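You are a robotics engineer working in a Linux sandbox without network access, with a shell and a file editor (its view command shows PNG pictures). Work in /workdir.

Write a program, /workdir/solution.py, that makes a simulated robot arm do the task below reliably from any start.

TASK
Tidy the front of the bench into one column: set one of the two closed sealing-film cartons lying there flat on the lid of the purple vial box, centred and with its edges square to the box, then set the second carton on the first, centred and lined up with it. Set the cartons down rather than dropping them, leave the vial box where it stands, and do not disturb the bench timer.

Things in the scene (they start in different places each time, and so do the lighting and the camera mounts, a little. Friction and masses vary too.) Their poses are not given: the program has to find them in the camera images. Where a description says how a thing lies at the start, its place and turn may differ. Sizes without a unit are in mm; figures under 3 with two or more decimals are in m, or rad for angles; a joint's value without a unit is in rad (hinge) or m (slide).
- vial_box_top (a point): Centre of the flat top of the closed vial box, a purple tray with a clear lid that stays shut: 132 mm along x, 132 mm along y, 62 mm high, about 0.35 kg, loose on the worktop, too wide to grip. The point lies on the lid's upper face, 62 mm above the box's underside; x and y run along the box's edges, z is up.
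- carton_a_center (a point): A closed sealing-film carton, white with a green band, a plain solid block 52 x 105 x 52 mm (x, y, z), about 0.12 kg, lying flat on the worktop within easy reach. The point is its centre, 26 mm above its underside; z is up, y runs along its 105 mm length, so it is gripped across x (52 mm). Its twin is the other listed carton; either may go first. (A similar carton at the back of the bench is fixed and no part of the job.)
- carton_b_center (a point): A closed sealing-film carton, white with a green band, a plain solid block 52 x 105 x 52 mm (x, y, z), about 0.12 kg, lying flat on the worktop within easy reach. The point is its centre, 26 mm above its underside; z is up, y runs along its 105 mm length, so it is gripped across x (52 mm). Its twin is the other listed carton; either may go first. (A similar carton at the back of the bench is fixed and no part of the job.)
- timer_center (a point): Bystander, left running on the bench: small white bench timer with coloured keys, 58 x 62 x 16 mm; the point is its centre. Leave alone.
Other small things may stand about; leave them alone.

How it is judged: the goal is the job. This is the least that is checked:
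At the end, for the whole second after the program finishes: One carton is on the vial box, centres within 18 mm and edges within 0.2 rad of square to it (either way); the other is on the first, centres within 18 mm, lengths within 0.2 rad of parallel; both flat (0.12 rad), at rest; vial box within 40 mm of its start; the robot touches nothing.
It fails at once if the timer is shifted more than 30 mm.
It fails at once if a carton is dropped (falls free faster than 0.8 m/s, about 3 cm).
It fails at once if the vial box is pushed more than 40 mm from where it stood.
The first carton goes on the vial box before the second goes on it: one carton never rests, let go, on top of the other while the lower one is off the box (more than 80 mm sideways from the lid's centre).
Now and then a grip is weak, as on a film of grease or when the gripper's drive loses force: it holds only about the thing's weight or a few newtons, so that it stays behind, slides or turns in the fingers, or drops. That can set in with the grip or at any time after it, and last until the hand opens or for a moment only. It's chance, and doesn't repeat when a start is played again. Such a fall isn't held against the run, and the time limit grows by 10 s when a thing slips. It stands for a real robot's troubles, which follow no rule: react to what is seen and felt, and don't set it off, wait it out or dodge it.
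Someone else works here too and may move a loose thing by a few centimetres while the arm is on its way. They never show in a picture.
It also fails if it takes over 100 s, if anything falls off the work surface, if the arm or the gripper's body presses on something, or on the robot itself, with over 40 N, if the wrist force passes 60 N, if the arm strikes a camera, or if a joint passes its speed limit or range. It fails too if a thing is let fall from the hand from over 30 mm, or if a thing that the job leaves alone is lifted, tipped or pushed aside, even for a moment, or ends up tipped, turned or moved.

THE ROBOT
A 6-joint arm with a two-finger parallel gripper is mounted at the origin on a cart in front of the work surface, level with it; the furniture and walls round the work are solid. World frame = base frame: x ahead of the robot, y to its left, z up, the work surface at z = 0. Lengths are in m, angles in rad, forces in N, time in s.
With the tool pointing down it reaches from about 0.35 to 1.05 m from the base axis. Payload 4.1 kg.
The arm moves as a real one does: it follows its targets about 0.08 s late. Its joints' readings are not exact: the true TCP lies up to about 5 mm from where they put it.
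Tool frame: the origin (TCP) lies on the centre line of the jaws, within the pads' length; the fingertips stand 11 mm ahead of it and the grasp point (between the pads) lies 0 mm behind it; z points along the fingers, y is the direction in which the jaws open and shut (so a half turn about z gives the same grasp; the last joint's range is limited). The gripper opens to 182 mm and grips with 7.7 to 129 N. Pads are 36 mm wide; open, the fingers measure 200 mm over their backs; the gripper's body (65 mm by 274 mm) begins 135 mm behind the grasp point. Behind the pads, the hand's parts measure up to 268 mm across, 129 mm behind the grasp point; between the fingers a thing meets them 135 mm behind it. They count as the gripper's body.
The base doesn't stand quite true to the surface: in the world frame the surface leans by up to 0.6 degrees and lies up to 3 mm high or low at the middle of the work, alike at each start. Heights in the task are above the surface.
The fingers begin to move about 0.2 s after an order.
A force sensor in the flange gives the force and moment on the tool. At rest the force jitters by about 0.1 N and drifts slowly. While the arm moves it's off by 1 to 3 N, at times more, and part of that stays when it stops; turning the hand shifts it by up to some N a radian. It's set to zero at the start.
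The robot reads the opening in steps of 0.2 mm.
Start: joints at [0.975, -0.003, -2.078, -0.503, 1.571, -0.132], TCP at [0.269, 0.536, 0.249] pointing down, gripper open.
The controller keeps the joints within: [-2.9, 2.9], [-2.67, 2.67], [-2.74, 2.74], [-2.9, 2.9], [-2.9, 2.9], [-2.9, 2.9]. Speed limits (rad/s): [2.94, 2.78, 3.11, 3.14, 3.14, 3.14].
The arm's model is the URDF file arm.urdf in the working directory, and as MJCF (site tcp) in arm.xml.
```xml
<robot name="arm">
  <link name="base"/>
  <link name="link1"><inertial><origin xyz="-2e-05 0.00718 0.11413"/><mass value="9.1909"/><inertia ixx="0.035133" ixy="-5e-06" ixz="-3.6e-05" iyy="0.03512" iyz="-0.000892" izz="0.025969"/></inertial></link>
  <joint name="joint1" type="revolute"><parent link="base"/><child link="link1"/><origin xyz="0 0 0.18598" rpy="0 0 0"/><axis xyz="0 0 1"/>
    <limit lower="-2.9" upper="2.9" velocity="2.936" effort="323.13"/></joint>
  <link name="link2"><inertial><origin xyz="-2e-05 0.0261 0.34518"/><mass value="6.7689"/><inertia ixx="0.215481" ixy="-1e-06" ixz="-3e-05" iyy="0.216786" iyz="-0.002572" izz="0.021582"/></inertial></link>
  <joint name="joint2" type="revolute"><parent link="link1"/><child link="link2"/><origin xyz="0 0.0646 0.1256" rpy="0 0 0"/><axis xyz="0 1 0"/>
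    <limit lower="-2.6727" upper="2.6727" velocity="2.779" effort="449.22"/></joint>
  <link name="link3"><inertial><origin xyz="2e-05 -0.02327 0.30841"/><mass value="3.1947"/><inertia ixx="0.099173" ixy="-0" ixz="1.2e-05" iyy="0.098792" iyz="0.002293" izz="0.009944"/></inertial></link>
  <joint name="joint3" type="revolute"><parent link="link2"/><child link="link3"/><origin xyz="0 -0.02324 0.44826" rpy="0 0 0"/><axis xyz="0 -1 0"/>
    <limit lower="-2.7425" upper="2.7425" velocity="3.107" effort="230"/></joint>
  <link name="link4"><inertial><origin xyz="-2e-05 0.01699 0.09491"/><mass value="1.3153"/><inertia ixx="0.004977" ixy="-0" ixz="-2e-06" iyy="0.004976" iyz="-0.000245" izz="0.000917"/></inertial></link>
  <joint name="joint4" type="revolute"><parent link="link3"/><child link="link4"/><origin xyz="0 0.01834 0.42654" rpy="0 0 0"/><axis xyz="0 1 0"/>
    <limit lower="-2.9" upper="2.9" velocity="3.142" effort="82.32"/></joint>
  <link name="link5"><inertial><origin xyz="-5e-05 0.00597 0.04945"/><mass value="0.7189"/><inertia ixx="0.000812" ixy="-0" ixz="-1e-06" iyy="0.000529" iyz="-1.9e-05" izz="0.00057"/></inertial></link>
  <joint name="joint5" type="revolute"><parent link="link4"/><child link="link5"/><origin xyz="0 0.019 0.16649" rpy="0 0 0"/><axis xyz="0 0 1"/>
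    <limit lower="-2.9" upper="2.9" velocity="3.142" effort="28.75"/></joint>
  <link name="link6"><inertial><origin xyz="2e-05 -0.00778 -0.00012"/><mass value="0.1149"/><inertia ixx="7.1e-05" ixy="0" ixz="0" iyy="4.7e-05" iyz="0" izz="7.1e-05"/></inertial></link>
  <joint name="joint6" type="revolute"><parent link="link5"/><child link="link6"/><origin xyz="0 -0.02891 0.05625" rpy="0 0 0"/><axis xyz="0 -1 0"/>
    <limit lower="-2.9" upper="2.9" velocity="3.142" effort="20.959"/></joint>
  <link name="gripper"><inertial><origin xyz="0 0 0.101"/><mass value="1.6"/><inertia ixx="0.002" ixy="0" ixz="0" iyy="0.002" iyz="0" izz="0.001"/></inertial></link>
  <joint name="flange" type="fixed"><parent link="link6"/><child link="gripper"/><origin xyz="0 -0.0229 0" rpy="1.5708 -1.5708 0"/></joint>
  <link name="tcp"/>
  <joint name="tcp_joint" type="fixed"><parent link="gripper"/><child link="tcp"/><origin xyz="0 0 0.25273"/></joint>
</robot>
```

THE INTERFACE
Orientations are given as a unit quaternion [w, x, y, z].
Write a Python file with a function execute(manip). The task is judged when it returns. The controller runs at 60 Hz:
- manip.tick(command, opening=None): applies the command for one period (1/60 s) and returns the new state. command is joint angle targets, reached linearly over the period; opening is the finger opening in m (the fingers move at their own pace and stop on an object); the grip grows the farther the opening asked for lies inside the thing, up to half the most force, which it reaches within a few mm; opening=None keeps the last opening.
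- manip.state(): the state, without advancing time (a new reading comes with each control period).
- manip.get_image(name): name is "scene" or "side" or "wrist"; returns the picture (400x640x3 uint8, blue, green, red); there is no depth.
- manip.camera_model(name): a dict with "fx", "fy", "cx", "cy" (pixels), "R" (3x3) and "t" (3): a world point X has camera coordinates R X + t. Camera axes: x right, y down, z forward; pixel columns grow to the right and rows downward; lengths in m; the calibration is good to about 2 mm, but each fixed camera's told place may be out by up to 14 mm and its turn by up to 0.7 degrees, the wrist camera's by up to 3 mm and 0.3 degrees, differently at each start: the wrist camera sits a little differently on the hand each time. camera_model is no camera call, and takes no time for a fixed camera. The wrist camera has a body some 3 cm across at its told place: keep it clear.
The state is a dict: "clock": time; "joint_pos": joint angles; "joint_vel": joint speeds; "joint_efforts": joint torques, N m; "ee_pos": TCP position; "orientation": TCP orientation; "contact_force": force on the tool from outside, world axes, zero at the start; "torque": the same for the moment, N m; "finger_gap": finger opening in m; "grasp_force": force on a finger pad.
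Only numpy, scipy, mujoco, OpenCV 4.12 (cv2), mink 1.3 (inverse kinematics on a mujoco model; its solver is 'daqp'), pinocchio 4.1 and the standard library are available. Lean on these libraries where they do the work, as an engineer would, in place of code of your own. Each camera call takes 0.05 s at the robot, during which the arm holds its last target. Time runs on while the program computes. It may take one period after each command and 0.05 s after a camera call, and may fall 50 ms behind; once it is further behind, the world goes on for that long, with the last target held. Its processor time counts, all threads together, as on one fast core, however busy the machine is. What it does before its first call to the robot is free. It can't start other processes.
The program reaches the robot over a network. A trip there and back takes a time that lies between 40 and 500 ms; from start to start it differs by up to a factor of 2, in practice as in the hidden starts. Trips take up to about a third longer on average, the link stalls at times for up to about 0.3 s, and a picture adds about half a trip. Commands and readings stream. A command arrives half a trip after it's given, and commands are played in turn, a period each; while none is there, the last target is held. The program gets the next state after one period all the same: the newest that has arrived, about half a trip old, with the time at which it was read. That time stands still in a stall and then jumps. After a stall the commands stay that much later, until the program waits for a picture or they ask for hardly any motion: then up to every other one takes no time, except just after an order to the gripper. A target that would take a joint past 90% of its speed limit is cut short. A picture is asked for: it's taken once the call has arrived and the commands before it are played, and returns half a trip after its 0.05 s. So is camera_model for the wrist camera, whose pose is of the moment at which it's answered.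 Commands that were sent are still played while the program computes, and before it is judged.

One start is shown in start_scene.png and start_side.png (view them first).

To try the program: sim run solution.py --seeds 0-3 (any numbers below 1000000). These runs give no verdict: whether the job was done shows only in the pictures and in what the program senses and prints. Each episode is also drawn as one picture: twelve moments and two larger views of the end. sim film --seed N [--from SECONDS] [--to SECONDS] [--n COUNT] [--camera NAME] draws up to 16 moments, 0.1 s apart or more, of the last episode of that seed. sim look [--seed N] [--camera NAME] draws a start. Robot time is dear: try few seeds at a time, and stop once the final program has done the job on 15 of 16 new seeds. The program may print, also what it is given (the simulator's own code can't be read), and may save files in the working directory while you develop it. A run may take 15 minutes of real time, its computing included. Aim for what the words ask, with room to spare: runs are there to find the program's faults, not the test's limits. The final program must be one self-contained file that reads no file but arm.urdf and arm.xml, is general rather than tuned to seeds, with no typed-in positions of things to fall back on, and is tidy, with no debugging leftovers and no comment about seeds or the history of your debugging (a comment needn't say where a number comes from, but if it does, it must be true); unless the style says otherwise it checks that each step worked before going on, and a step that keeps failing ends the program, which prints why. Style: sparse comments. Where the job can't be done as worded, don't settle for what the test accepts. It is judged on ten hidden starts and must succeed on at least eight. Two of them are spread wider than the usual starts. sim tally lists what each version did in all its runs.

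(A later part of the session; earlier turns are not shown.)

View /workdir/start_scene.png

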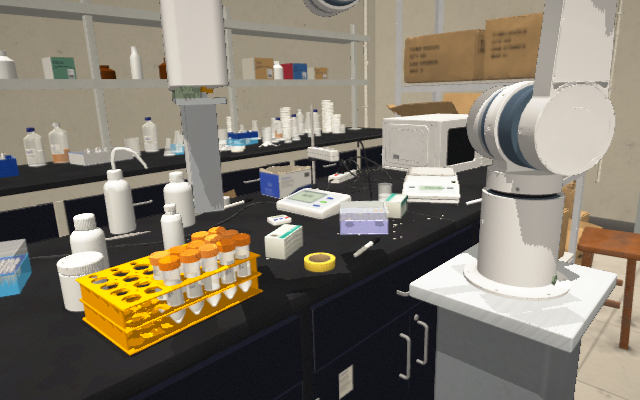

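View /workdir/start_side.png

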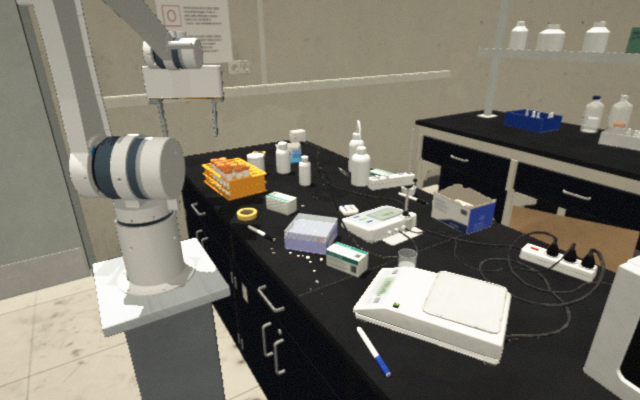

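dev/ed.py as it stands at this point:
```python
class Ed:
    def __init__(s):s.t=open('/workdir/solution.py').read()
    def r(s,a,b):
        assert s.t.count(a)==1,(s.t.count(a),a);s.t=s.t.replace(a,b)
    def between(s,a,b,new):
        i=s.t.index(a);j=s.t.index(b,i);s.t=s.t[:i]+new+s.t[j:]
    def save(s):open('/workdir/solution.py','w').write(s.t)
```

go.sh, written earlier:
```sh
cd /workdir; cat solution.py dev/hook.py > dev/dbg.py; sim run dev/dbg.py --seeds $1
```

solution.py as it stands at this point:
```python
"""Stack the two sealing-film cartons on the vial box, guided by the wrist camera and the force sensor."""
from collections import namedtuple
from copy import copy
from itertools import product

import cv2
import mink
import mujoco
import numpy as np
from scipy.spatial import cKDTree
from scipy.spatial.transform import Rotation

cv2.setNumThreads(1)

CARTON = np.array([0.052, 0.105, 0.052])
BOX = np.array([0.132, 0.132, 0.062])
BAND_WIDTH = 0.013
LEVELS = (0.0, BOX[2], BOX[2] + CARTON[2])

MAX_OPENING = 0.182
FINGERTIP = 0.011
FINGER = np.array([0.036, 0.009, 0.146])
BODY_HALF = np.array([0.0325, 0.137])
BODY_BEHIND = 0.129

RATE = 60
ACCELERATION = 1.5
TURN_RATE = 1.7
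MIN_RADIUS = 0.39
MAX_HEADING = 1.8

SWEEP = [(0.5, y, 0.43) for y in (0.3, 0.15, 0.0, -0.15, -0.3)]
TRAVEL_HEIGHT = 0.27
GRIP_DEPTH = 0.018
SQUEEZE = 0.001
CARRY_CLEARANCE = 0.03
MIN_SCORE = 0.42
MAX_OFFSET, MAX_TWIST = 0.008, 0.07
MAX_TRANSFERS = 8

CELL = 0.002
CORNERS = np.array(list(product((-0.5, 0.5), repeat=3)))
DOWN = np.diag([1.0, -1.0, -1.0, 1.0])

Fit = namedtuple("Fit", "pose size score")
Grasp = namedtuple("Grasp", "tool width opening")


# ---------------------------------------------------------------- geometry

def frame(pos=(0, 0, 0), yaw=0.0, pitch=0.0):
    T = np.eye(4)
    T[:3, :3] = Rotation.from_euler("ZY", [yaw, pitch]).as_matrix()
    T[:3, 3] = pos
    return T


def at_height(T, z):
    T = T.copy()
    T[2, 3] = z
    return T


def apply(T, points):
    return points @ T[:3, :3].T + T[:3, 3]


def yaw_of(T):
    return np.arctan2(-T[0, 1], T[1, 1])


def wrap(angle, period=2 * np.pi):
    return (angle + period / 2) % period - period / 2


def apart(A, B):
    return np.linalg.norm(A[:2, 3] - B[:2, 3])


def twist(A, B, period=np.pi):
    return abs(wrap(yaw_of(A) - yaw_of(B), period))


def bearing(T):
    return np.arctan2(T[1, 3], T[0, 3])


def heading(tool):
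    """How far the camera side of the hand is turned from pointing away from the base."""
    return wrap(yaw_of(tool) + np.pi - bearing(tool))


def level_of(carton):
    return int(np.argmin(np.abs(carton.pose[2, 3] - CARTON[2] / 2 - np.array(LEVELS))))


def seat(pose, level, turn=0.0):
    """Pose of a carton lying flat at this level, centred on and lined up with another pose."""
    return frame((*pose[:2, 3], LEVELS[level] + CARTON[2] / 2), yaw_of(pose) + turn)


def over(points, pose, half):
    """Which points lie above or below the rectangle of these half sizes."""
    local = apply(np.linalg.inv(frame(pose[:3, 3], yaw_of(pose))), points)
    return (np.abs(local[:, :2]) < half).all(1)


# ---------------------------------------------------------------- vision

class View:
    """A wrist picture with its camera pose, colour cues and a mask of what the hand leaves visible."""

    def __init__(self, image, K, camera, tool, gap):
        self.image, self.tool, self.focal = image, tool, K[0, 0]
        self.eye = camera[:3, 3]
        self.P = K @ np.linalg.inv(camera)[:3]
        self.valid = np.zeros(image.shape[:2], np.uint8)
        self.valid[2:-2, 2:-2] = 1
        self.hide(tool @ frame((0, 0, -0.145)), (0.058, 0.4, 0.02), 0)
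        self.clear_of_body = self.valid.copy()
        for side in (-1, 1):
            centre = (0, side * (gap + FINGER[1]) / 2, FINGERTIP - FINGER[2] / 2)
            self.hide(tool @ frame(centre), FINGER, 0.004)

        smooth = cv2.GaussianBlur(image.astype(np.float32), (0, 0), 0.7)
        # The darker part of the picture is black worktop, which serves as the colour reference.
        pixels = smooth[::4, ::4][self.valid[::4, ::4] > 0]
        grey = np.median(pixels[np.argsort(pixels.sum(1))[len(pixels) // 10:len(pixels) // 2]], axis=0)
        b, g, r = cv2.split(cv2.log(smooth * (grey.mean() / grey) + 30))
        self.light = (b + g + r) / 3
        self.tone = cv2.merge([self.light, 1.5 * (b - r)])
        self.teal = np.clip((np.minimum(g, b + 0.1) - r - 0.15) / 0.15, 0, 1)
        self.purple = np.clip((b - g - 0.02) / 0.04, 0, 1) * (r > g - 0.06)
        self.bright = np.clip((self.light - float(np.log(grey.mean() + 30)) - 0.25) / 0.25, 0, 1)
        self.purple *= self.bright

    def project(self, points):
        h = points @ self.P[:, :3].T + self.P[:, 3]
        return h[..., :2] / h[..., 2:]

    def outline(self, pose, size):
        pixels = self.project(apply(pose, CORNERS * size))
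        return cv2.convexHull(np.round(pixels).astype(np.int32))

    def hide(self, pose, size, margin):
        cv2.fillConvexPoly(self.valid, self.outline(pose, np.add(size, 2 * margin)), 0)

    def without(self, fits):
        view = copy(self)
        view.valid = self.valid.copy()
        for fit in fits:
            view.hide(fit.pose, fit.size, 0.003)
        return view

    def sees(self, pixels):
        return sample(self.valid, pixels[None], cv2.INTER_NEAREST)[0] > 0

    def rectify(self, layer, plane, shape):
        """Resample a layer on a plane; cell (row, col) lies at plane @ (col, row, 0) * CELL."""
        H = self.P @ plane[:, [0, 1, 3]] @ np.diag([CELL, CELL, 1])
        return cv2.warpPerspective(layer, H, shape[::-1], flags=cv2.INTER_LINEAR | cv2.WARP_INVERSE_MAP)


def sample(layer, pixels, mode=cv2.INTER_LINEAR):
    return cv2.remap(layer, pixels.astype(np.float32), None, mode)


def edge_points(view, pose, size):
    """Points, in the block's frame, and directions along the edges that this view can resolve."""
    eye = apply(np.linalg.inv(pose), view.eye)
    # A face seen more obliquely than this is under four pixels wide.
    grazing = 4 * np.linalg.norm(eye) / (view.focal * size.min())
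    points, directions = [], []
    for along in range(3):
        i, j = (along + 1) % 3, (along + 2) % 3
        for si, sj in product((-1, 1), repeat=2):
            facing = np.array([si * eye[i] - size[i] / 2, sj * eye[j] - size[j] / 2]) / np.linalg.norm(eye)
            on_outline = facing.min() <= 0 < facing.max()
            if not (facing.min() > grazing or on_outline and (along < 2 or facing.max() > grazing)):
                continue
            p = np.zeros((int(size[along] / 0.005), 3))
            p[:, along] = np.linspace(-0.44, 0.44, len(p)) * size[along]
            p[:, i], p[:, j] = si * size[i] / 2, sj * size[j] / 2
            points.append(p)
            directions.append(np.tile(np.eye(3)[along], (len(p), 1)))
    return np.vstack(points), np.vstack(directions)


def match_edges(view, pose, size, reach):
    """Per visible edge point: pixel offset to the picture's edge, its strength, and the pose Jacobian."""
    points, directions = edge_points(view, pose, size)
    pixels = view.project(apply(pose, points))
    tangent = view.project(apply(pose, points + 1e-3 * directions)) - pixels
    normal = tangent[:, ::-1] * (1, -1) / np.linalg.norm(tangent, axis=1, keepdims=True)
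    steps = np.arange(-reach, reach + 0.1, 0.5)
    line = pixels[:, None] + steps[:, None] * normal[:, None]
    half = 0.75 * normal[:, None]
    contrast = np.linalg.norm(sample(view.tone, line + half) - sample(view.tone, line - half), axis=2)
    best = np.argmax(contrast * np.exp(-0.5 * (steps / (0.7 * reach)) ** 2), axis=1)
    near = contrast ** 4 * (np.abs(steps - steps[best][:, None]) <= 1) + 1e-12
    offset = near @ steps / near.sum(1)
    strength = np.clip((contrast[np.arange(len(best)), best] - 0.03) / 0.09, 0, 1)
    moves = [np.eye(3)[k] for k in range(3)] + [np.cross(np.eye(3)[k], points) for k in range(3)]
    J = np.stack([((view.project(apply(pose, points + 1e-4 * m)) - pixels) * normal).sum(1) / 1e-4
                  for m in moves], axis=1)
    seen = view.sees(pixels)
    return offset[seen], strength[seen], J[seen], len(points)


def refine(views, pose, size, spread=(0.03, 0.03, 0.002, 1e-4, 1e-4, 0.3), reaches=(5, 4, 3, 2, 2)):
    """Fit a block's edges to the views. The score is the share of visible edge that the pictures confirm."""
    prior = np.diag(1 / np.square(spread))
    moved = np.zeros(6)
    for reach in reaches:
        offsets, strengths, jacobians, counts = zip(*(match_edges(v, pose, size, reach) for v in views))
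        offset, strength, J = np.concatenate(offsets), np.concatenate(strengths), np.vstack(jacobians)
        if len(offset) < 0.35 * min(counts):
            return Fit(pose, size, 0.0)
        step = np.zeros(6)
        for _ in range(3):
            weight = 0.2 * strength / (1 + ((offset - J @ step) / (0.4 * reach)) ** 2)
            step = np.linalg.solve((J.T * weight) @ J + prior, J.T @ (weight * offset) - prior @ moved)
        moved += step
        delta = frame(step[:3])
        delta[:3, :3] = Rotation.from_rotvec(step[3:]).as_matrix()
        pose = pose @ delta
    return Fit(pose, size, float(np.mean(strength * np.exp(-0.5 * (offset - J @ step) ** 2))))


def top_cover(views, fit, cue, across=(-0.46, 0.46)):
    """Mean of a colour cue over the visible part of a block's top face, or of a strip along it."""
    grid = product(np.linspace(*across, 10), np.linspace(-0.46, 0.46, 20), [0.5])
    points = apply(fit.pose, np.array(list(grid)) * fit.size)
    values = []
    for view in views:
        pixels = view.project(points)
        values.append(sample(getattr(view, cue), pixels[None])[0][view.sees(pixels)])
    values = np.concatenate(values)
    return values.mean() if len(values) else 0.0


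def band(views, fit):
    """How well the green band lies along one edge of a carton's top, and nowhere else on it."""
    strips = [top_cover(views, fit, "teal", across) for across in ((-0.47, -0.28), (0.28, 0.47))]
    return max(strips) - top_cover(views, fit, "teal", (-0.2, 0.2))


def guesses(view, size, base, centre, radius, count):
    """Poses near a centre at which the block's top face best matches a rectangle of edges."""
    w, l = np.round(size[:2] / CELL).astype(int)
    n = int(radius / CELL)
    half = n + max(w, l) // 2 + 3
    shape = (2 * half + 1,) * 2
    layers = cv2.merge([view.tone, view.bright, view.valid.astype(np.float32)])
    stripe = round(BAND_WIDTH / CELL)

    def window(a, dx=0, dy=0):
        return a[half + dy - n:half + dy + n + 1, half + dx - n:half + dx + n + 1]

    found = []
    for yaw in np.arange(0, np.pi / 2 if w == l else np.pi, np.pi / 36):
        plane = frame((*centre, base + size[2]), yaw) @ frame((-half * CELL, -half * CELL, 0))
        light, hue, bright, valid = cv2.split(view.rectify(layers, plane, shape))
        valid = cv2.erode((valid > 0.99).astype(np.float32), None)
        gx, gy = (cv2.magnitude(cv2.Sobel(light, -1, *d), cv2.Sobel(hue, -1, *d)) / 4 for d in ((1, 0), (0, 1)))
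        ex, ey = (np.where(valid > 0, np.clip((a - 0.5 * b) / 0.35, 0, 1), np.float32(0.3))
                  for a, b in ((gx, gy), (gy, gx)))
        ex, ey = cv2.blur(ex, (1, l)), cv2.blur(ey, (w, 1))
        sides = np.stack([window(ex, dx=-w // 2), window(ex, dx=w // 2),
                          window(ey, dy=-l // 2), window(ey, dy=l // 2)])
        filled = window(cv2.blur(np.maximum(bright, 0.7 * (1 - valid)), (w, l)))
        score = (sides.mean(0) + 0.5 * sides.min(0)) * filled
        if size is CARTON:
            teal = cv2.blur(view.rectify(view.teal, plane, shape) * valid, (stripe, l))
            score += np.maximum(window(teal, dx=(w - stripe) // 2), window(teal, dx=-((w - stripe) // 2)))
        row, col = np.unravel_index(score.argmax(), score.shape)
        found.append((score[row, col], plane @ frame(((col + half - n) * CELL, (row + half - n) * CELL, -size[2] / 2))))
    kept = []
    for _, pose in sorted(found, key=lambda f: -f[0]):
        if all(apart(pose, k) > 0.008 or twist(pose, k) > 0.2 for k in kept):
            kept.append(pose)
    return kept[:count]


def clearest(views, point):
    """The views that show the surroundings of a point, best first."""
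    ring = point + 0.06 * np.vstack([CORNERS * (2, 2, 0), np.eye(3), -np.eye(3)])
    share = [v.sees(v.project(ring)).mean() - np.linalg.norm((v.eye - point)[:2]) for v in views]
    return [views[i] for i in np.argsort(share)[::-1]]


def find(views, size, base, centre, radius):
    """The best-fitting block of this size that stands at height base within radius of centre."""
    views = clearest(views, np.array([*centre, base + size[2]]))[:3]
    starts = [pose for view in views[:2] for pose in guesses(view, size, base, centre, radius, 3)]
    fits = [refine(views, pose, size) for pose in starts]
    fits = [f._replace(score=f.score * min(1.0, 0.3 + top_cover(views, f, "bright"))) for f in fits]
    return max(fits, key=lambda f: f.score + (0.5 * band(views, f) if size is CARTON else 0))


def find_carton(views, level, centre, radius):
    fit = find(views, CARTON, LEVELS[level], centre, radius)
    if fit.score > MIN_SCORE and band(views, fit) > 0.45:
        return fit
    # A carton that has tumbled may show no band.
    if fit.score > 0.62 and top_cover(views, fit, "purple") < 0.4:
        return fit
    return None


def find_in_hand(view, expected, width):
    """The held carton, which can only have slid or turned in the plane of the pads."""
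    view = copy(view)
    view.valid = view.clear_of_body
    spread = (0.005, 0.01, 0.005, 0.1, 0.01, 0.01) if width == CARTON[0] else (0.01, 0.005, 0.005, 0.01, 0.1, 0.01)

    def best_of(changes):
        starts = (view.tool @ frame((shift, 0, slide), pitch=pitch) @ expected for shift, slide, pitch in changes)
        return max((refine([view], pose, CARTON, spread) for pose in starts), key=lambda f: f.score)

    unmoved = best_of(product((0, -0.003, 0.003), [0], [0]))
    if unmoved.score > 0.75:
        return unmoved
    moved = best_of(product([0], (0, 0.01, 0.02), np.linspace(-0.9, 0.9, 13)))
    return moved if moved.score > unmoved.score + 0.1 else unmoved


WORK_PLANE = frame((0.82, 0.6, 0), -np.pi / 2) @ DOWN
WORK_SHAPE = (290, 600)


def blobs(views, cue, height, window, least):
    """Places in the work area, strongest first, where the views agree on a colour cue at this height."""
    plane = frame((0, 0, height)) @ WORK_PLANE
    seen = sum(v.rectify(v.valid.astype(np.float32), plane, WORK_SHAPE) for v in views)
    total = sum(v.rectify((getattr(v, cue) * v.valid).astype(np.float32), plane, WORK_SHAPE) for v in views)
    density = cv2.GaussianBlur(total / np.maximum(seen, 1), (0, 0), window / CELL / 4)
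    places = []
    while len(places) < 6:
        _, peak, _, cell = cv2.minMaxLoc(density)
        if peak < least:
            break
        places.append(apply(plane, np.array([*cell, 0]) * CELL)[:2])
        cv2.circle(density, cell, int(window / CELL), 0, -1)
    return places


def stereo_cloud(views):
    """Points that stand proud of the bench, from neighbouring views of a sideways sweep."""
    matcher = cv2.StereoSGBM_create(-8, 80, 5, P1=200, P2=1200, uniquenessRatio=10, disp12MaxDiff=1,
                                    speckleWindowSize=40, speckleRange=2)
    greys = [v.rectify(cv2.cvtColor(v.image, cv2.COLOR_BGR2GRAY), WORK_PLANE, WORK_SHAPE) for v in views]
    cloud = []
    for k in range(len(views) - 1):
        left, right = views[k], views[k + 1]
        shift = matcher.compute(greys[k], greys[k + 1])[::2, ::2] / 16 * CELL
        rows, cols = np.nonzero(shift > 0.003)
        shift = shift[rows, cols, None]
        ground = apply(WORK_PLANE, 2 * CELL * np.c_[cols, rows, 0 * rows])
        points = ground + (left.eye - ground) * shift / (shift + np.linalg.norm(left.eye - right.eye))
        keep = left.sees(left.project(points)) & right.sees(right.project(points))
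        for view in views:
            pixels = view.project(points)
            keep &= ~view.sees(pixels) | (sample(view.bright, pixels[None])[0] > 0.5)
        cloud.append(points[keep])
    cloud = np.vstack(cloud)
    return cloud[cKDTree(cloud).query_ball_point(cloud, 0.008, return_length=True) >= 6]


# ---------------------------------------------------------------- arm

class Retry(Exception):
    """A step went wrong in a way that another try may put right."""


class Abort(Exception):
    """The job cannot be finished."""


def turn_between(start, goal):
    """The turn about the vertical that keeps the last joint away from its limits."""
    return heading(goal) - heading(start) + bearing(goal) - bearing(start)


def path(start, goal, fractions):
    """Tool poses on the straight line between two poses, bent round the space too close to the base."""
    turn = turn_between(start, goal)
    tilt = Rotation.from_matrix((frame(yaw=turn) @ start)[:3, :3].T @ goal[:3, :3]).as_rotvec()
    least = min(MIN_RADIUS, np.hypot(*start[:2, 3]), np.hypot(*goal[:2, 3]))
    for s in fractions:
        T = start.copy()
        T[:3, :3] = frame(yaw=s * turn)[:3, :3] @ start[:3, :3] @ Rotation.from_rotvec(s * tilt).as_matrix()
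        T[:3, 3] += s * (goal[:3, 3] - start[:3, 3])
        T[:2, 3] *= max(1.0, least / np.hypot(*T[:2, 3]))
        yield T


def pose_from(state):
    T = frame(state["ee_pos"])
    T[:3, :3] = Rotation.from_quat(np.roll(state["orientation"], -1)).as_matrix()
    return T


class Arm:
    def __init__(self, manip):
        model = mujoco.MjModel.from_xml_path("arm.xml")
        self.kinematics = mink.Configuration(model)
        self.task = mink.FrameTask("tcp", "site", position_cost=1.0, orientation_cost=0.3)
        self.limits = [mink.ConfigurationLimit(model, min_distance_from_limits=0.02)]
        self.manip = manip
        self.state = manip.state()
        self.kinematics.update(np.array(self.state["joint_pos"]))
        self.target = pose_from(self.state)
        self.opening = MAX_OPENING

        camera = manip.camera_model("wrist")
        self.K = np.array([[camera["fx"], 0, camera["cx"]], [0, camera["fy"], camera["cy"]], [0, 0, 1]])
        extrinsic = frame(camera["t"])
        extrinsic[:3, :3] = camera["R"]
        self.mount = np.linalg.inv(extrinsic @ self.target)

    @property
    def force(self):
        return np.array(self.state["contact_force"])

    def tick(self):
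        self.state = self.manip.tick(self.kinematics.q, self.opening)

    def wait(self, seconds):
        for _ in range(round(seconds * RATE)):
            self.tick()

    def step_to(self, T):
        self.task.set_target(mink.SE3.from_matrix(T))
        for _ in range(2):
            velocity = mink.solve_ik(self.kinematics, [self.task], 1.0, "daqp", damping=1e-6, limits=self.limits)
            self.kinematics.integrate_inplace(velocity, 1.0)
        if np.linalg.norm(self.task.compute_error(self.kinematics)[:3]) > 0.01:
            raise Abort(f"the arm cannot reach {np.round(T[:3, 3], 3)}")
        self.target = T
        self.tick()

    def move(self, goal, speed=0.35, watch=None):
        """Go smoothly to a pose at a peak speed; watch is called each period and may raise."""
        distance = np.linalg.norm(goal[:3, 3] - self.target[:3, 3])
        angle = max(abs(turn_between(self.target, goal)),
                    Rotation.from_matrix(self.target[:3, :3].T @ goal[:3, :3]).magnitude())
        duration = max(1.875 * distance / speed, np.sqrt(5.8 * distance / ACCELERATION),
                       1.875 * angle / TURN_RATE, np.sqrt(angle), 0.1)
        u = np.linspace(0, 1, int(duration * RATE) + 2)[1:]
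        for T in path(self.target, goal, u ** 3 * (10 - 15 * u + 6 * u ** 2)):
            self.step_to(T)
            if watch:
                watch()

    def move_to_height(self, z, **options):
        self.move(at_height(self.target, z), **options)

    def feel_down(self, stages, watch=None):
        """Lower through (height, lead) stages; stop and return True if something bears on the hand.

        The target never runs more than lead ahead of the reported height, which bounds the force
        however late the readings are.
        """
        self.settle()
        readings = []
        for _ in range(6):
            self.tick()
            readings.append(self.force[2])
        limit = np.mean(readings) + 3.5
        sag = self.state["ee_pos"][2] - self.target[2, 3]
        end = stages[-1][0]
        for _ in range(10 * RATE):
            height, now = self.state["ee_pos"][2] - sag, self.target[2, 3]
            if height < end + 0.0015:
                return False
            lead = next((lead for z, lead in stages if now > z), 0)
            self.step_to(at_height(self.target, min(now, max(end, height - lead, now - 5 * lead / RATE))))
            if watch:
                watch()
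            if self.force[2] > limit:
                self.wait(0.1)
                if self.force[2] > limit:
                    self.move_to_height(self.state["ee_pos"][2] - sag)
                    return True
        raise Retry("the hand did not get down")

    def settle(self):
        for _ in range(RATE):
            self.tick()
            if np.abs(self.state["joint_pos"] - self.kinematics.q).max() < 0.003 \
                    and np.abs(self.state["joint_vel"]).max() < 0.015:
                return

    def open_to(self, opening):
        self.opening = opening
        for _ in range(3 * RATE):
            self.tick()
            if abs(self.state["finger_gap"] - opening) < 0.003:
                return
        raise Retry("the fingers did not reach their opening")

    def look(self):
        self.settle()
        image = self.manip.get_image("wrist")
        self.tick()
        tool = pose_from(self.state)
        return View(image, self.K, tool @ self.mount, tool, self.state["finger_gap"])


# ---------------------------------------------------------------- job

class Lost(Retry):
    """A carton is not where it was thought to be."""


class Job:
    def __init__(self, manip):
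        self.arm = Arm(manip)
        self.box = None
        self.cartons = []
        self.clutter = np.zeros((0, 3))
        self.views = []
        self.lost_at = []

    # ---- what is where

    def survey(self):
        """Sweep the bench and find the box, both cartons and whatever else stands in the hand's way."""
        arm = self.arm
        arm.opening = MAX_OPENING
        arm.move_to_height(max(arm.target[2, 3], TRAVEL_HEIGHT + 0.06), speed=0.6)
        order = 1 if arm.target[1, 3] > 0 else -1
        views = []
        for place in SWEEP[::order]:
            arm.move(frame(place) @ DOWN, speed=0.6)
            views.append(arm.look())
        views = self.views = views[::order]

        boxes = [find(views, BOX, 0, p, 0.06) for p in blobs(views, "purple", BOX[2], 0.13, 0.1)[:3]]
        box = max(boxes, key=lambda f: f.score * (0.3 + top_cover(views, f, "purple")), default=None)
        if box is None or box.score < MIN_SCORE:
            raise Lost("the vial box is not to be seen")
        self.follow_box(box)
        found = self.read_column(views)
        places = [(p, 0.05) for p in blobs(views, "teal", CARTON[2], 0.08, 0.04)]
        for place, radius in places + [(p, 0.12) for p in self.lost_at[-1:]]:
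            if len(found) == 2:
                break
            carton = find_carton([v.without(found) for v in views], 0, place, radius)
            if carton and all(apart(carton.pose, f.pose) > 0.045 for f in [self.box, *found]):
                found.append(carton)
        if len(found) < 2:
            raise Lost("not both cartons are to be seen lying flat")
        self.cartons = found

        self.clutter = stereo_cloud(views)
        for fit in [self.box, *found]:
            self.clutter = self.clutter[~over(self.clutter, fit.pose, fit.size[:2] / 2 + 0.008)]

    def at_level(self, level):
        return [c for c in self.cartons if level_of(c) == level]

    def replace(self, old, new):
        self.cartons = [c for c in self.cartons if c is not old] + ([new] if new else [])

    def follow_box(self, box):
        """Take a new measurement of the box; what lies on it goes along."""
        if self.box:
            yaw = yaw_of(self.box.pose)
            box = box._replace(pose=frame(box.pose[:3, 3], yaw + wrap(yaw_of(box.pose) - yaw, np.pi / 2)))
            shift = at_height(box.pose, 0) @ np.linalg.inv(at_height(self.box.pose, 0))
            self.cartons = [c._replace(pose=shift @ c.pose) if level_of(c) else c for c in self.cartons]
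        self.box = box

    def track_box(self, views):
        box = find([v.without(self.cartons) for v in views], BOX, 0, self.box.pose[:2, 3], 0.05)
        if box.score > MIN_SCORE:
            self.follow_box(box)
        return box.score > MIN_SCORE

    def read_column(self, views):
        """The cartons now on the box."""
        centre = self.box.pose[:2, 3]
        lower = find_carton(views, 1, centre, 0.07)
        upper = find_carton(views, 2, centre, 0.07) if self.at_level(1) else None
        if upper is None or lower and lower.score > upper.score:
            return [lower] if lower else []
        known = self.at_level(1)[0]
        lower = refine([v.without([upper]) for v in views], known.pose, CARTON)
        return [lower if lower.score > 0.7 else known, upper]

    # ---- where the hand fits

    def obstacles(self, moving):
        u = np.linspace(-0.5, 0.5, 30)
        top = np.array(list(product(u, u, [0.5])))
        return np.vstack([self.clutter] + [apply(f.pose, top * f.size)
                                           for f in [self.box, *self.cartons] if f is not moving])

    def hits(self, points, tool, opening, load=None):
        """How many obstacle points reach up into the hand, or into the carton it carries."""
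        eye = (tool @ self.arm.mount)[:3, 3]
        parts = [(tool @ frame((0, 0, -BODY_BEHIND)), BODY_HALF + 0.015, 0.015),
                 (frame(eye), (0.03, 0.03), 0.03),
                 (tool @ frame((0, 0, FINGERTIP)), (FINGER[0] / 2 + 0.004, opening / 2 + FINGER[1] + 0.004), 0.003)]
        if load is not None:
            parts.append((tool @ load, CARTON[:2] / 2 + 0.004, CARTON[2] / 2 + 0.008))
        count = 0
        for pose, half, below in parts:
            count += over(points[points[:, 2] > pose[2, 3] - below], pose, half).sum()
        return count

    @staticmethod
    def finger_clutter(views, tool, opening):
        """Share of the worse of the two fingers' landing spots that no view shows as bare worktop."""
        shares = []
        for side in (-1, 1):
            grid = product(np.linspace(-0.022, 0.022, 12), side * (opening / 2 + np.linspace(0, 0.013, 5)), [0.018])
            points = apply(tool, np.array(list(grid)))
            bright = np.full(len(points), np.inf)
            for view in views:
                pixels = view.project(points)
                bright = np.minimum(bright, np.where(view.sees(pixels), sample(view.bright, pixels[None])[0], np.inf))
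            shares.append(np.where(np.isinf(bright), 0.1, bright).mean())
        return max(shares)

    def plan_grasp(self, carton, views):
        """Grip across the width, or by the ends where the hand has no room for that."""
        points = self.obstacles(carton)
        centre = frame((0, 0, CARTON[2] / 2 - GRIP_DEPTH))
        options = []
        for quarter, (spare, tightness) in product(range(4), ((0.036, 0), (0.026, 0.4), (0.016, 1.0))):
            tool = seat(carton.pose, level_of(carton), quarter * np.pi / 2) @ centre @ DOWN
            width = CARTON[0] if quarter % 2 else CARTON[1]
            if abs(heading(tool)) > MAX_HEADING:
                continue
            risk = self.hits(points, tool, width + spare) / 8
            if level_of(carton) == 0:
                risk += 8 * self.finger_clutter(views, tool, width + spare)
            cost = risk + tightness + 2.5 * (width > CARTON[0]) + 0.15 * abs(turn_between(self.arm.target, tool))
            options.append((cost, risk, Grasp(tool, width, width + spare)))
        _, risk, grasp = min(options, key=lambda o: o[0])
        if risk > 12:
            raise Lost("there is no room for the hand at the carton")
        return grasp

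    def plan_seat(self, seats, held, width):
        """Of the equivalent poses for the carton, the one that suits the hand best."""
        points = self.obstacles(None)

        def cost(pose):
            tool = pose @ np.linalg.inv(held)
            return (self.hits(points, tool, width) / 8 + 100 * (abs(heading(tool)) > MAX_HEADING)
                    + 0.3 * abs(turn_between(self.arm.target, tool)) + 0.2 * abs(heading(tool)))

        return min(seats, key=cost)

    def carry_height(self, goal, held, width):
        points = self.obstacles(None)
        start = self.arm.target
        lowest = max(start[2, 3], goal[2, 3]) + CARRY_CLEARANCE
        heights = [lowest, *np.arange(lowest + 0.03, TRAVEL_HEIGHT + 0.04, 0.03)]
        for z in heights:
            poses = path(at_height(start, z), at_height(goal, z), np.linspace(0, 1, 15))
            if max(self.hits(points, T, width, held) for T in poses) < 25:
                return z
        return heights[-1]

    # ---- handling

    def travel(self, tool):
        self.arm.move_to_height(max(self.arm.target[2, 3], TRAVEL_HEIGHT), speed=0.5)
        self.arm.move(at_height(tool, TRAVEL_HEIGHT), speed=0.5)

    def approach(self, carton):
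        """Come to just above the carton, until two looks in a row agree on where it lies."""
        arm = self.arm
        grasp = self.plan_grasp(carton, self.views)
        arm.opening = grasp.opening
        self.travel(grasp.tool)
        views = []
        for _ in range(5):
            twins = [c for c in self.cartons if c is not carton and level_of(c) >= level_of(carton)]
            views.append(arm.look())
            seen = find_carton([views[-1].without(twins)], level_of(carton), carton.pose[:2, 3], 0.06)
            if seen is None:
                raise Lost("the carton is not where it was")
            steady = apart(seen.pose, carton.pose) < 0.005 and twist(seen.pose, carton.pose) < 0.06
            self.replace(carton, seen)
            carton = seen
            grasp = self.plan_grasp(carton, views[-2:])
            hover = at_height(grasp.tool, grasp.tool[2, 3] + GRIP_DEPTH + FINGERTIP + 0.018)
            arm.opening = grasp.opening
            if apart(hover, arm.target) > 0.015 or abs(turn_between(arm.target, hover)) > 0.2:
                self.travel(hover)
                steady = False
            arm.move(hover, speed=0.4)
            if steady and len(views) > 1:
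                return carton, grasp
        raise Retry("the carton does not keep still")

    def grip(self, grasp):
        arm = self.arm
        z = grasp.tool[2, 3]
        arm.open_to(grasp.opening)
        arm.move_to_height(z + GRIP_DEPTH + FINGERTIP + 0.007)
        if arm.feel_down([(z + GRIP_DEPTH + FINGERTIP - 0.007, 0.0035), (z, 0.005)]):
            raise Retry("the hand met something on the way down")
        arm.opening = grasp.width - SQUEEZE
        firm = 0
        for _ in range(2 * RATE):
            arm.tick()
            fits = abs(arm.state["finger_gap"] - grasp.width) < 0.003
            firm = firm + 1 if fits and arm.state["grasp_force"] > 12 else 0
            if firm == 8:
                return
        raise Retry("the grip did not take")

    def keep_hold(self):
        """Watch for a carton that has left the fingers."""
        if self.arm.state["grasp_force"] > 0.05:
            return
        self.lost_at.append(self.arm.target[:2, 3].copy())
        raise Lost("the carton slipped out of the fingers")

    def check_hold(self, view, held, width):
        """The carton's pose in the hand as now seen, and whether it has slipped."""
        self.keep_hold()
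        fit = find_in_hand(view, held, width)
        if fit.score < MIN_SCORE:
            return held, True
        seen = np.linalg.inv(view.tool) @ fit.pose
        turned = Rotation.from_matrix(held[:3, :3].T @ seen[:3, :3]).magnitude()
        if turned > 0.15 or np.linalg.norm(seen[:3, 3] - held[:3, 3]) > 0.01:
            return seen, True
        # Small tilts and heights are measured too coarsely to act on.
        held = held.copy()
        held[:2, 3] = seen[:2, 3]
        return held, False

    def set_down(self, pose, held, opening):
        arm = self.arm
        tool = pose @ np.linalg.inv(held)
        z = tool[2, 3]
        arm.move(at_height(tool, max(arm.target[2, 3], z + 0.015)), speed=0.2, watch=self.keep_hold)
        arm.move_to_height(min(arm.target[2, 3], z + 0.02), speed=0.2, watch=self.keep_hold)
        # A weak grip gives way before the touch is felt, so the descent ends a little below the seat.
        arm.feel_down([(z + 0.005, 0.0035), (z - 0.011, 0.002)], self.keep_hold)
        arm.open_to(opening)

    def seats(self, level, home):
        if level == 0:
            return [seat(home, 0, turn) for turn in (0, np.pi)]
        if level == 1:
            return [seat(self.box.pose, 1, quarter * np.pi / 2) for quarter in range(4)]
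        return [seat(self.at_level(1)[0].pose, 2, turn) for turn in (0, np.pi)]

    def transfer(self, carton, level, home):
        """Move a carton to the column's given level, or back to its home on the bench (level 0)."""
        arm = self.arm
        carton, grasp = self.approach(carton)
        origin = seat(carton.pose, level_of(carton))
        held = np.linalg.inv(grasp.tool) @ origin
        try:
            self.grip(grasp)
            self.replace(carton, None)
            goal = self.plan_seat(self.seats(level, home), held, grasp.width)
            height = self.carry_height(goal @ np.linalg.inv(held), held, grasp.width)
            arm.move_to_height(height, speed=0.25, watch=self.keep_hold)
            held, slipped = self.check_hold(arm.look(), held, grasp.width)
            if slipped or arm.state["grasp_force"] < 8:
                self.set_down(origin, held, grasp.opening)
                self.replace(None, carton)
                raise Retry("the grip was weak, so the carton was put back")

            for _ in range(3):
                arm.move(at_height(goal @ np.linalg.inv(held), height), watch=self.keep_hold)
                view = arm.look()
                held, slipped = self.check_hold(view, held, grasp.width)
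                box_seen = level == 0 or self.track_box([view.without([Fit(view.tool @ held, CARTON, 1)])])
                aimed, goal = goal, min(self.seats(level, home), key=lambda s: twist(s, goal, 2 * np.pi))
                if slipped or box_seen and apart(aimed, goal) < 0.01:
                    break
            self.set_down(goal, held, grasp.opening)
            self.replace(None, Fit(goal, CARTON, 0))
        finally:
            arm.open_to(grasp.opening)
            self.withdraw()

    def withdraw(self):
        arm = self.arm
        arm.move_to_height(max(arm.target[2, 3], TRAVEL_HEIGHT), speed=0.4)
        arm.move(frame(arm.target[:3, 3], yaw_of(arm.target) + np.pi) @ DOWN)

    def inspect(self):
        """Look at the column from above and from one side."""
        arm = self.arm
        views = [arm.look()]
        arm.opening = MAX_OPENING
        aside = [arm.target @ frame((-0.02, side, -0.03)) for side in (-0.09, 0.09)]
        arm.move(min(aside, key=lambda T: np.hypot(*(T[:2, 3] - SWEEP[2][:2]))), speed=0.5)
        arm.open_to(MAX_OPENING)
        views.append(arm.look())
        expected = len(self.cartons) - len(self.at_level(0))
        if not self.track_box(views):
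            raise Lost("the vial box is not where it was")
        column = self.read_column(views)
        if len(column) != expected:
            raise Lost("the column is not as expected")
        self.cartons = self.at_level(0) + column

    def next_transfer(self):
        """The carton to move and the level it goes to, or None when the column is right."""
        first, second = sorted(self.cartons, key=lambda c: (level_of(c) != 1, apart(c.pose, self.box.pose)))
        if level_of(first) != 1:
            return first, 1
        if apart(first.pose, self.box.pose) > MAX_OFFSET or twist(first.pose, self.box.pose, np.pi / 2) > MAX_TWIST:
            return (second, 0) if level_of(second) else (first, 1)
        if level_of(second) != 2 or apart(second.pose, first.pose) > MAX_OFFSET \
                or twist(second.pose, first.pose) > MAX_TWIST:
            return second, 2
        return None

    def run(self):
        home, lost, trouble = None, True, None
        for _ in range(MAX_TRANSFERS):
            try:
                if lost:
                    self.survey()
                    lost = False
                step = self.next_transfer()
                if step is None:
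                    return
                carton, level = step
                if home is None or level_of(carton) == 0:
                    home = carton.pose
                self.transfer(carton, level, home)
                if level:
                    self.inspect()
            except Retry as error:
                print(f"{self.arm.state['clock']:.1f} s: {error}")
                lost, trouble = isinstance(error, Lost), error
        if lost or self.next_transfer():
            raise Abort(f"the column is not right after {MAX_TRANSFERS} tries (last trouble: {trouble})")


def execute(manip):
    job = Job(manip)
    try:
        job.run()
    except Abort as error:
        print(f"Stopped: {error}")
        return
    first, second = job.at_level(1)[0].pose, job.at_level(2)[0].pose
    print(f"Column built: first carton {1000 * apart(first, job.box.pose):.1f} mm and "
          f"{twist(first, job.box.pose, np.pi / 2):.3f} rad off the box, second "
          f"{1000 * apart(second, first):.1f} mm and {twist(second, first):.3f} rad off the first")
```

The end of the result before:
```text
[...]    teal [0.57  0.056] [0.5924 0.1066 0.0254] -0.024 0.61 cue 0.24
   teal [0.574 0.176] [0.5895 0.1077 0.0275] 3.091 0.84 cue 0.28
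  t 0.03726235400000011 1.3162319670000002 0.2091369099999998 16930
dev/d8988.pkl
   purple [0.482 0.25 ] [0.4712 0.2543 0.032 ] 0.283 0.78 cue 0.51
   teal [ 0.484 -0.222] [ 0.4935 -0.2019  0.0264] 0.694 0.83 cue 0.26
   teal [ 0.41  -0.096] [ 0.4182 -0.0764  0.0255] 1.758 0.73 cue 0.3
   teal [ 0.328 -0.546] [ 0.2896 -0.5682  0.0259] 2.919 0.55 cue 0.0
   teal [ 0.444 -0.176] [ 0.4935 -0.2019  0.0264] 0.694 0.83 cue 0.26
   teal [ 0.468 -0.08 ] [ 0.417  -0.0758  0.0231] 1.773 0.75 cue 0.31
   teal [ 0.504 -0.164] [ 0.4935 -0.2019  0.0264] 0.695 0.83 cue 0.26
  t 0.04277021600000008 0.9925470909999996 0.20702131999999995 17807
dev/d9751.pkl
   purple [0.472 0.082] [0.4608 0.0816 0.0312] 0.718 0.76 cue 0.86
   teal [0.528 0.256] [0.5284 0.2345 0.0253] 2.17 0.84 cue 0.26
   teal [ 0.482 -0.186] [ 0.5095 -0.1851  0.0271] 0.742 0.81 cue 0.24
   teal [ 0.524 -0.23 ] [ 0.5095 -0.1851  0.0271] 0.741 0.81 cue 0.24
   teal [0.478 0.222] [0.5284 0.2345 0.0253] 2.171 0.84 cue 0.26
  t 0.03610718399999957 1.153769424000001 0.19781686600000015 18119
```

```bash
cd /workdir; python3 - <<'E'
import sys;sys.path.insert(0,'dev')
from ed import Ed
e=Ed()
e.between("        places = [(p, 0.05)","        if len(found) < 2",'''        places = [(p, 0.05) for p in blobs(views, "teal", CARTON[2], 0.08, 0.04)]
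        places += [(p, 0.12) for p in self.lost_at[-1:]]
        bench = [v.without(found) for v in views]
        loose = filter(None, (find_carton(bench, 0, place, radius) for place, radius in places))
        for carton in sorted(loose, key=lambda f: -f.score - 0.5 * band(bench, f)):
            if len(found) < 2 and all(apart(carton.pose, f.pose) > 0.045 for f in [self.box, *found]):
                found.append(carton)
''')
e.between("    def run(self)","def execute",'''    def run(self):
        home, lost, failures = None, True, 0
        for _ in range(MAX_TRANSFERS):
            try:
                if lost:
                    self.survey()
                    lost = False
                step = self.next_transfer()
                if step is None:
                    return
                carton, level = step
                if home is None or level_of(carton) == 0:
                    home = carton.pose
                self.transfer(carton, level, home)
                if level:
                    self.inspect()
                failures = 0
            except Retry as error:
                print(f"{self.arm.state['clock']:.1f} s: {error}")
                lost, failures = isinstance(error, Lost), failures + 1
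                if failures == MAX_FAILURES:
                    raise Abort(f"{failures} tries in a row failed, the last because {error}") from error
        if lost or self.next_transfer():
            raise Abort(f"the column is still not right after {MAX_TRANSFERS} tries")


''')
e.r("MAX_TRANSFERS = 8\n","MAX_TRANSFERS = 9\nMAX_FAILURES = 4\n")
e.save()
E
sh dev/go.sh 20-25 | grep -v drawn
```

```text
seed 20: stopped at 33.91 s: the program stopped with an error, or used up its computing time (33.91 s, 0.8 s of it while the program computed)
  peaks (forces smoothed over 0.04 s; joint_speed as a share of its limit): {'wrist_N': 3.56, 'joint_speed': 0.47}; upsets: ['carton_a was moved 26 mm at 11.7 s']
  printed:
    Traceback (most recent call last):
      File "/workdir/dev/dbg.py", line 900, in execute
        try:_ex(manip)
            ~~~^^^^^^^
      File "/workdir/dev/dbg.py", line 855, in execute
        job.run()
        ~~~~~~~^^
      File "/workdir/dev/dbg.py", line 833, in run
        step = self.next_transfer()
      File "/workdir/dev/dbg.py", line 816, in next_transfer
        first, second = sorted(self.cartons, key=lambda c: (level_of(c) != 1, apart(c.pose, self.box.pose)))
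        ^^^^^^^^^^^^^
    ValueError: not enough values to unpack (expected 2, got 1)
      9.0 find box [0.4223 0.1037 0.0322] yaw -0.234 tilt 0.00 s 0.80 b 0.00
      9.0 find ctn [ 0.4241 -0.254   0.0269] yaw -0.132 tilt 0.00 s 0.86 b 0.99
      9.0 find ctn [0.5411 0.2804 0.0261] yaw 1.745 tilt 0.00 s 0.77 b 0.98
      9.0 find ctn [ 0.2872 -0.5761  0.0259] yaw 2.931 tilt 0.00 s 0.42 b 0.03
      12.5 find ctn [0.5191 0.2961 0.0263] yaw 1.744 tilt 0.00 s 0.90 b 0.97
      14.4 find ctn [0.5195 0.2956 0.0262] yaw 1.736 tilt 0.00 s 0.78 b 0.90
      14.5 grip w 0.052 o 0.088 head -0.35
      19.8 find_in_hand ctn [ 0.0002 -0.0001  0.0094] yaw 1.571 tilt 0.02 s 0.74 b 0.83
      21.5 find_in_hand ctn [-0.0003 -0.0001  0.0101] yaw 1.569 tilt 0.01 s 0.78 b 0.81
      21.5 find box [0.4233 0.1026 0.0333] yaw 1.339 tilt 0.00 s 0.92 b 0.00
    33.8 s: the hand did not get down
    tag 2797
seed 21: ran (60.31 s, 1.41 s of it while the program computed)
  peaks (forces smoothed over 0.04 s; joint_speed as a share of its limit): {'wrist_N': 14.32, 'joint_speed': 0.56}
  printed:
      8.7 find box [ 0.4382 -0.0871  0.0331] yaw 0.439 tilt 0.00 s 0.79 b 0.00
      8.7 find ctn [ 0.4825 -0.2452  0.0266] yaw 0.221 tilt 0.00 s 0.77 b 0.94
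      8.7 find ctn [0.4883 0.1846 0.0265] yaw 0.493 tilt 0.00 s 0.85 b 0.92
      8.7 find ctn [ 0.6135 -0.092   0.0254] yaw 0.037 tilt 0.00 s 0.41 b 0.11
      12.3 find ctn [ 0.4832 -0.2403  0.0261] yaw 0.218 tilt 0.00 s 0.92 b 0.97
      14.1 find ctn [ 0.4838 -0.2411  0.0264] yaw 0.214 tilt 0.00 s 0.78 b 0.93
      14.2 grip w 0.052 o 0.088 head -0.89
      20.1 find_in_hand ctn [0.0003 0.0003 0.0093] yaw 1.570 tilt 0.02 s 0.88 b 0.81
      21.7 find_in_hand ctn [0.     0.0004 0.0098] yaw 1.571 tilt 0.01 s 0.90 b 0.82
      21.7 find box [ 0.4352 -0.0842  0.0322] yaw 0.429 tilt 0.00 s 0.75 b 0.00
      27.5 feel True z 0.0954
      32.1 find box [ 0.4351 -0.0851  0.0338] yaw 0.445 tilt 0.00 s 0.82 b 0.00
      32.1 find ctn [ 0.434  -0.0837  0.0875] yaw 0.437 tilt 0.00 s 0.79 b 0.95
      32.1 find ctn [ 0.4531 -0.09    0.1402] yaw 0.436 tilt 0.00 s 0.58 b 0.41
      34.7 find ctn [0.4872 0.1875 0.0261] yaw 0.482 tilt 0.00 s 0.89 b 0.97
      36.7 find ctn [0.4875 0.1879 0.0257] yaw 0.491 tilt 0.00 s 0.83 b 0.86
      36.9 grip w 0.052 o 0.088 head -1.45
      44.5 find_in_hand ctn [-0.0002  0.0004  0.0108] yaw 1.571 tilt 0.01 s 0.87 b 0.81
      46.7 find_in_hand ctn [-0.0005  0.0004  0.0111] yaw 1.571 tilt 0.00 s 0.87 b 0.82
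      46.7 find box [ 0.4345 -0.0862  0.0314] yaw 0.463 tilt 0.00 s 0.81 b 0.00
      54.1 feel True z 0.1493
      58.5 find box [ 0.4352 -0.0852  0.0338] yaw 0.449 tilt 0.00 s 0.85 b 0.00
      58.5 find ctn [ 0.434  -0.0848  0.0897] yaw 0.440 tilt 0.00 s 0.61 b 0.46
      58.5 find ctn [ 0.4327 -0.0846  0.1395] yaw 0.462 tilt 0.00 s 0.76 b 0.96
    Column built: first carton 1.6 mm and 0.016 rad off the box, second 1.7 mm and 0.029 rad off the first
    tag 2617
seed 22: ran (59.12 s, 1.97 s of it while the program computed)
  peaks (forces smoothed over 0.04 s; joint_speed as a share of its limit): {'wrist_N': 18.52, 'joint_speed': 0.55}
  printed:
      8.3 find box [ 0.4555 -0.0605  0.032 ] yaw 1.180 tilt 0.00 s 0.77 b 0.00
      8.3 find ctn [ 0.4935 -0.094   0.0879] yaw 2.574 tilt 0.00 s 0.42 b 0.00
      8.3 find ctn [ 0.4878 -0.2512  0.0267] yaw 2.639 tilt 0.00 s 0.81 b 0.96
      8.3 find ctn [0.478  0.1589 0.0252] yaw 1.401 tilt 0.00 s 0.86 b 0.98
      8.3 find ctn [ 0.6413 -0.1633  0.0261] yaw 1.640 tilt 0.00 s 0.50 b 0.00
      8.3 find ctn [ 0.6102 -0.0861  0.0254] yaw 0.036 tilt 0.00 s 0.41 b 0.13
      8.3 find ctn [ 0.4913 -0.2442  0.0261] yaw 2.734 tilt 0.00 s 0.62 b 0.86
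      12.7 find ctn [ 0.4885 -0.2454  0.0264] yaw 2.660 tilt 0.00 s 0.86 b 0.98
      14.4 find ctn [ 0.4893 -0.2459  0.0252] yaw 2.680 tilt 0.00 s 0.82 b 0.87
      14.5 grip w 0.052 o 0.088 head -1.57
      20.2 find_in_hand ctn [-0.      0.0019  0.0117] yaw -1.573 tilt 0.01 s 0.92 b 0.86
      22.6 find_in_hand ctn [-0.0006  0.0018  0.0126] yaw -1.573 tilt 0.01 s 0.88 b 0.86
      22.6 find box [ 0.4549 -0.0591  0.0327] yaw 1.178 tilt 0.00 s 0.91 b 0.00
      31.4 feel True z 0.0964
      34.8 find box [ 0.4547 -0.0596  0.0337] yaw 1.180 tilt 0.00 s 0.92 b 0.00
      34.8 find ctn [ 0.4552 -0.0601  0.0873] yaw 1.180 tilt 0.00 s 0.77 b 0.98
      34.8 find ctn [ 0.4645 -0.069   0.1404] yaw 1.183 tilt 0.00 s 0.55 b 0.41
      38.0 find ctn [0.4814 0.1602 0.0261] yaw 1.396 tilt 0.00 s 0.86 b 0.97
      39.6 find ctn [0.48   0.1598 0.0252] yaw 1.405 tilt 0.00 s 0.89 b 0.94
      39.7 grip w 0.105 o 0.141 head 1.08
      46.9 find_in_hand ctn [-0.0008  0.0015  0.0094] yaw -3.142 tilt 0.00 s 0.95 b 0.94
      48.7 find_in_hand ctn [-0.001   0.0014  0.0096] yaw -3.141 tilt 0.01 s 0.87 b 0.91
      48.7 find box [ 0.4578 -0.06    0.0317] yaw 1.185 tilt 0.00 s 0.92 b -0.05
      53.4 feel True z 0.1486
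      57.4 find box [ 0.4584 -0.0606  0.0333] yaw 1.178 tilt 0.00 s 0.92 b 0.00
      57.4 find ctn [ 0.4482 -0.0653  0.0883] yaw 1.170 tilt 0.00 s 0.55 b 0.83
      57.4 find ctn [ 0.4608 -0.059   0.1409] yaw 1.201 tilt 0.00 s 0.66 b 0.97
    Column built: first carton 0.7 mm and 0.000 rad off the box, second 2.9 mm and 0.024 rad off the first
    tag 9745
seed 23: stopped at 33.00 s: the program stopped with an error, or used up its computing time (33.0 s, 0.82 s of it while the program computed)
  peaks (forces smoothed over 0.04 s; joint_speed as a share of its limit): {'wrist_N': 3.61, 'joint_speed': 0.47}; upsets: ['carton_a was moved 27 mm at 9.8 s']
  printed:
    Traceback (most recent call last):
      File "/workdir/dev/dbg.py", line 900, in execute
        try:_ex(manip)
            ~~~^^^^^^^
      File "/workdir/dev/dbg.py", line 855, in execute
        job.run()
        ~~~~~~~^^
      File "/workdir/dev/dbg.py", line 833, in run
        step = self.next_transfer()
      File "/workdir/dev/dbg.py", line 816, in next_transfer
        first, second = sorted(self.cartons, key=lambda c: (level_of(c) != 1, apart(c.pose, self.box.pose)))
        ^^^^^^^^^^^^^
    ValueError: not enough values to unpack (expected 2, got 1)
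      7.6 find box [0.4203 0.1629 0.0332] yaw 0.899 tilt 0.00 s 0.67 b 0.00
      7.6 find ctn [ 0.4055 -0.3003  0.0272] yaw 2.462 tilt 0.00 s 0.76 b 0.98
      7.6 find ctn [0.5623 0.0816 0.0277] yaw 1.497 tilt 0.00 s 0.73 b 0.99
      7.6 find ctn [ 0.2842 -0.5785  0.0259] yaw 2.927 tilt 0.00 s 0.42 b 0.01
      10.4 find ctn [0.5844 0.0997 0.0263] yaw 1.495 tilt 0.00 s 0.89 b 0.97
      12.6 find ctn [0.5845 0.1011 0.0261] yaw 1.506 tilt 0.00 s 0.85 b 0.87
      12.8 grip w 0.052 o 0.088 head -0.24
      18.4 find_in_hand ctn [0.0007 0.0019 0.0104] yaw 1.572 tilt 0.01 s 0.86 b 0.84
      20.1 find_in_hand ctn [0.0001 0.0018 0.0111] yaw 1.571 tilt 0.00 s 0.85 b 0.84
      20.1 find box [0.4184 0.1648 0.0321] yaw 0.901 tilt 0.00 s 0.80 b 0.00
    32.9 s: the hand did not get down
    tag 2585
seed 24: ran (58.49 s, 1.37 s of it while the program computed)
  peaks (forces smoothed over 0.04 s; joint_speed as a share of its limit): {'wrist_N': 28.92, 'joint_speed': 0.71}; upsets: ['carton_a was moved 35 mm at 11.7 s']
  printed:
      9.4 find box [0.4141 0.1441 0.0318] yaw 1.259 tilt 0.00 s 0.78 b 0.00
      9.4 find ctn [ 0.5183 -0.2188  0.0268] yaw 1.940 tilt 0.00 s 0.87 b 0.97
      9.4 find ctn [ 0.4659 -0.0496  0.0264] yaw 1.873 tilt 0.00 s 0.85 b 0.96
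      9.4 find ctn [ 0.449  -0.0551  0.0263] yaw 1.878 tilt 0.00 s 0.58 b 0.83
      9.4 find ctn [ 0.6181 -0.137   0.0257] yaw -3.130 tilt 0.00 s 0.45 b 0.05
      12.7 find ctn [ 0.4356 -0.0676  0.0263] yaw 1.888 tilt 0.00 s 0.85 b 0.99
      14.9 find ctn [ 0.4351 -0.067   0.026 ] yaw 1.896 tilt 0.00 s 0.90 b 0.94
      15.0 grip w 0.105 o 0.141 head -1.09
      21.7 find_in_hand ctn [ 0.0005 -0.0016  0.0135] yaw -0.001 tilt 0.01 s 0.93 b 0.92
      25.1 find_in_hand ctn [ 0.0001 -0.0016  0.0136] yaw 0.000 tilt 0.00 s 0.90 b 0.91
      25.1 find box [0.4102 0.1445 0.0319] yaw 1.261 tilt 0.00 s 0.75 b 0.00
      29.5 feel True z 0.1000
      33.8 find box [0.4102 0.1438 0.0334] yaw 1.263 tilt 0.00 s 0.88 b 0.00
      33.8 find ctn [0.4107 0.1456 0.0871] yaw 1.262 tilt 0.00 s 0.79 b 0.98
      33.8 find ctn [0.4154 0.1562 0.1389] yaw 1.257 tilt 0.00 s 0.42 b 0.78
      36.0 find ctn [ 0.5167 -0.2185  0.0258] yaw 1.945 tilt 0.00 s 0.96 b 0.95
      37.9 find ctn [ 0.5173 -0.2184  0.0251] yaw 1.944 tilt 0.00 s 0.84 b 0.92
      38.0 grip w 0.052 o 0.088 head 0.77
      45.3 find_in_hand ctn [ 0.0003 -0.0023  0.0137] yaw 1.571 tilt 0.01 s 0.80 b 0.88
      48.3 find_in_hand ctn [-0.     -0.0025  0.0145] yaw 1.570 tilt 0.01 s 0.81 b 0.88
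      48.3 find box [0.4138 0.1415 0.0313] yaw 1.268 tilt 0.00 s 0.91 b 0.00
      52.2 feel True z 0.1492
      56.8 find box [0.4171 0.143  0.0331] yaw 1.256 tilt 0.00 s 0.88 b 0.00
      56.8 find ctn [0.4044 0.1061 0.0869] yaw 1.274 tilt 0.00 s 0.49 b 0.47
      56.8 find ctn [0.4184 0.1446 0.1411] yaw 1.271 tilt 0.00 s 0.62 b 0.92
    Column built: first carton 1.7 mm and 0.007 rad off the box, second 0.6 mm and 0.009 rad off the first
    tag 3415
seed 25: ran (53.78 s, 1.56 s of it while the program computed)
  peaks (forces smoothed over 0.04 s; joint_speed as a share of its limit): {'wrist_N': 15.43, 'joint_speed': 0.5}
  printed:
      10.3 find box [0.4465 0.0999 0.0327] yaw 1.244 tilt 0.00 s 0.76 b 0.00
      10.3 find ctn [0.5794 0.2214 0.0287] yaw 1.434 tilt 0.00 s 0.78 b 0.96
      10.3 find ctn [ 0.4103 -0.1246  0.0272] yaw 0.190 tilt 0.00 s 0.74 b 0.90
      13.7 find ctn [0.5793 0.2235 0.0262] yaw 1.422 tilt 0.00 s 0.86 b 0.99
      15.5 find ctn [0.5783 0.2227 0.0252] yaw 1.416 tilt 0.00 s 0.80 b 0.93
      15.7 grip w 0.052 o 0.088 head -0.52
      21.1 find_in_hand ctn [ 0.0018 -0.0024  0.0106] yaw 1.569 tilt 0.07 s 0.85 b 0.82
      22.8 find_in_hand ctn [ 0.0001 -0.0023  0.0114] yaw 1.570 tilt 0.02 s 0.79 b 0.76
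      22.8 find box [0.4461 0.0985 0.033 ] yaw 1.252 tilt 0.00 s 0.94 b 0.00
      28.1 feel True z 0.0950
      32.1 find box [0.4472 0.0986 0.034 ] yaw 1.250 tilt 0.00 s 0.84 b 0.00
      32.1 find ctn [0.4455 0.0995 0.0865] yaw 1.250 tilt 0.00 s 0.73 b 0.91
      32.1 find ctn [0.4431 0.048  0.14  ] yaw 1.273 tilt 0.00 s 0.60 b 0.41
      34.3 find ctn [ 0.4128 -0.1234  0.0263] yaw 0.159 tilt 0.00 s 0.86 b 0.98
      36.0 find ctn [ 0.4126 -0.1236  0.0252] yaw 0.192 tilt 0.00 s 0.79 b 0.89
      36.0 grip w 0.052 o 0.088 head -1.09
      43.2 find_in_hand ctn [ 0.0004 -0.0006  0.0117] yaw 1.573 tilt 0.02 s 0.86 b 0.90
      45.1 find_in_hand ctn [ 0.0002 -0.0007  0.012 ] yaw 1.571 tilt 0.00 s 0.83 b 0.92
      45.1 find box [0.4471 0.0981 0.0313] yaw 1.257 tilt 0.00 s 0.89 b 0.00
      48.4 feel True z 0.1529
      52.0 find box [0.4472 0.0986 0.034 ] yaw 1.250 tilt 0.00 s 0.84 b 0.00
      52.0 find ctn [0.4457 0.0988 0.1389] yaw 1.257 tilt 0.00 s 0.76 b 0.96
    Column built: first carton 2.8 mm and 0.002 rad off the box, second 4.2 mm and 0.006 rad off the first
    tag 2445
6 run
```

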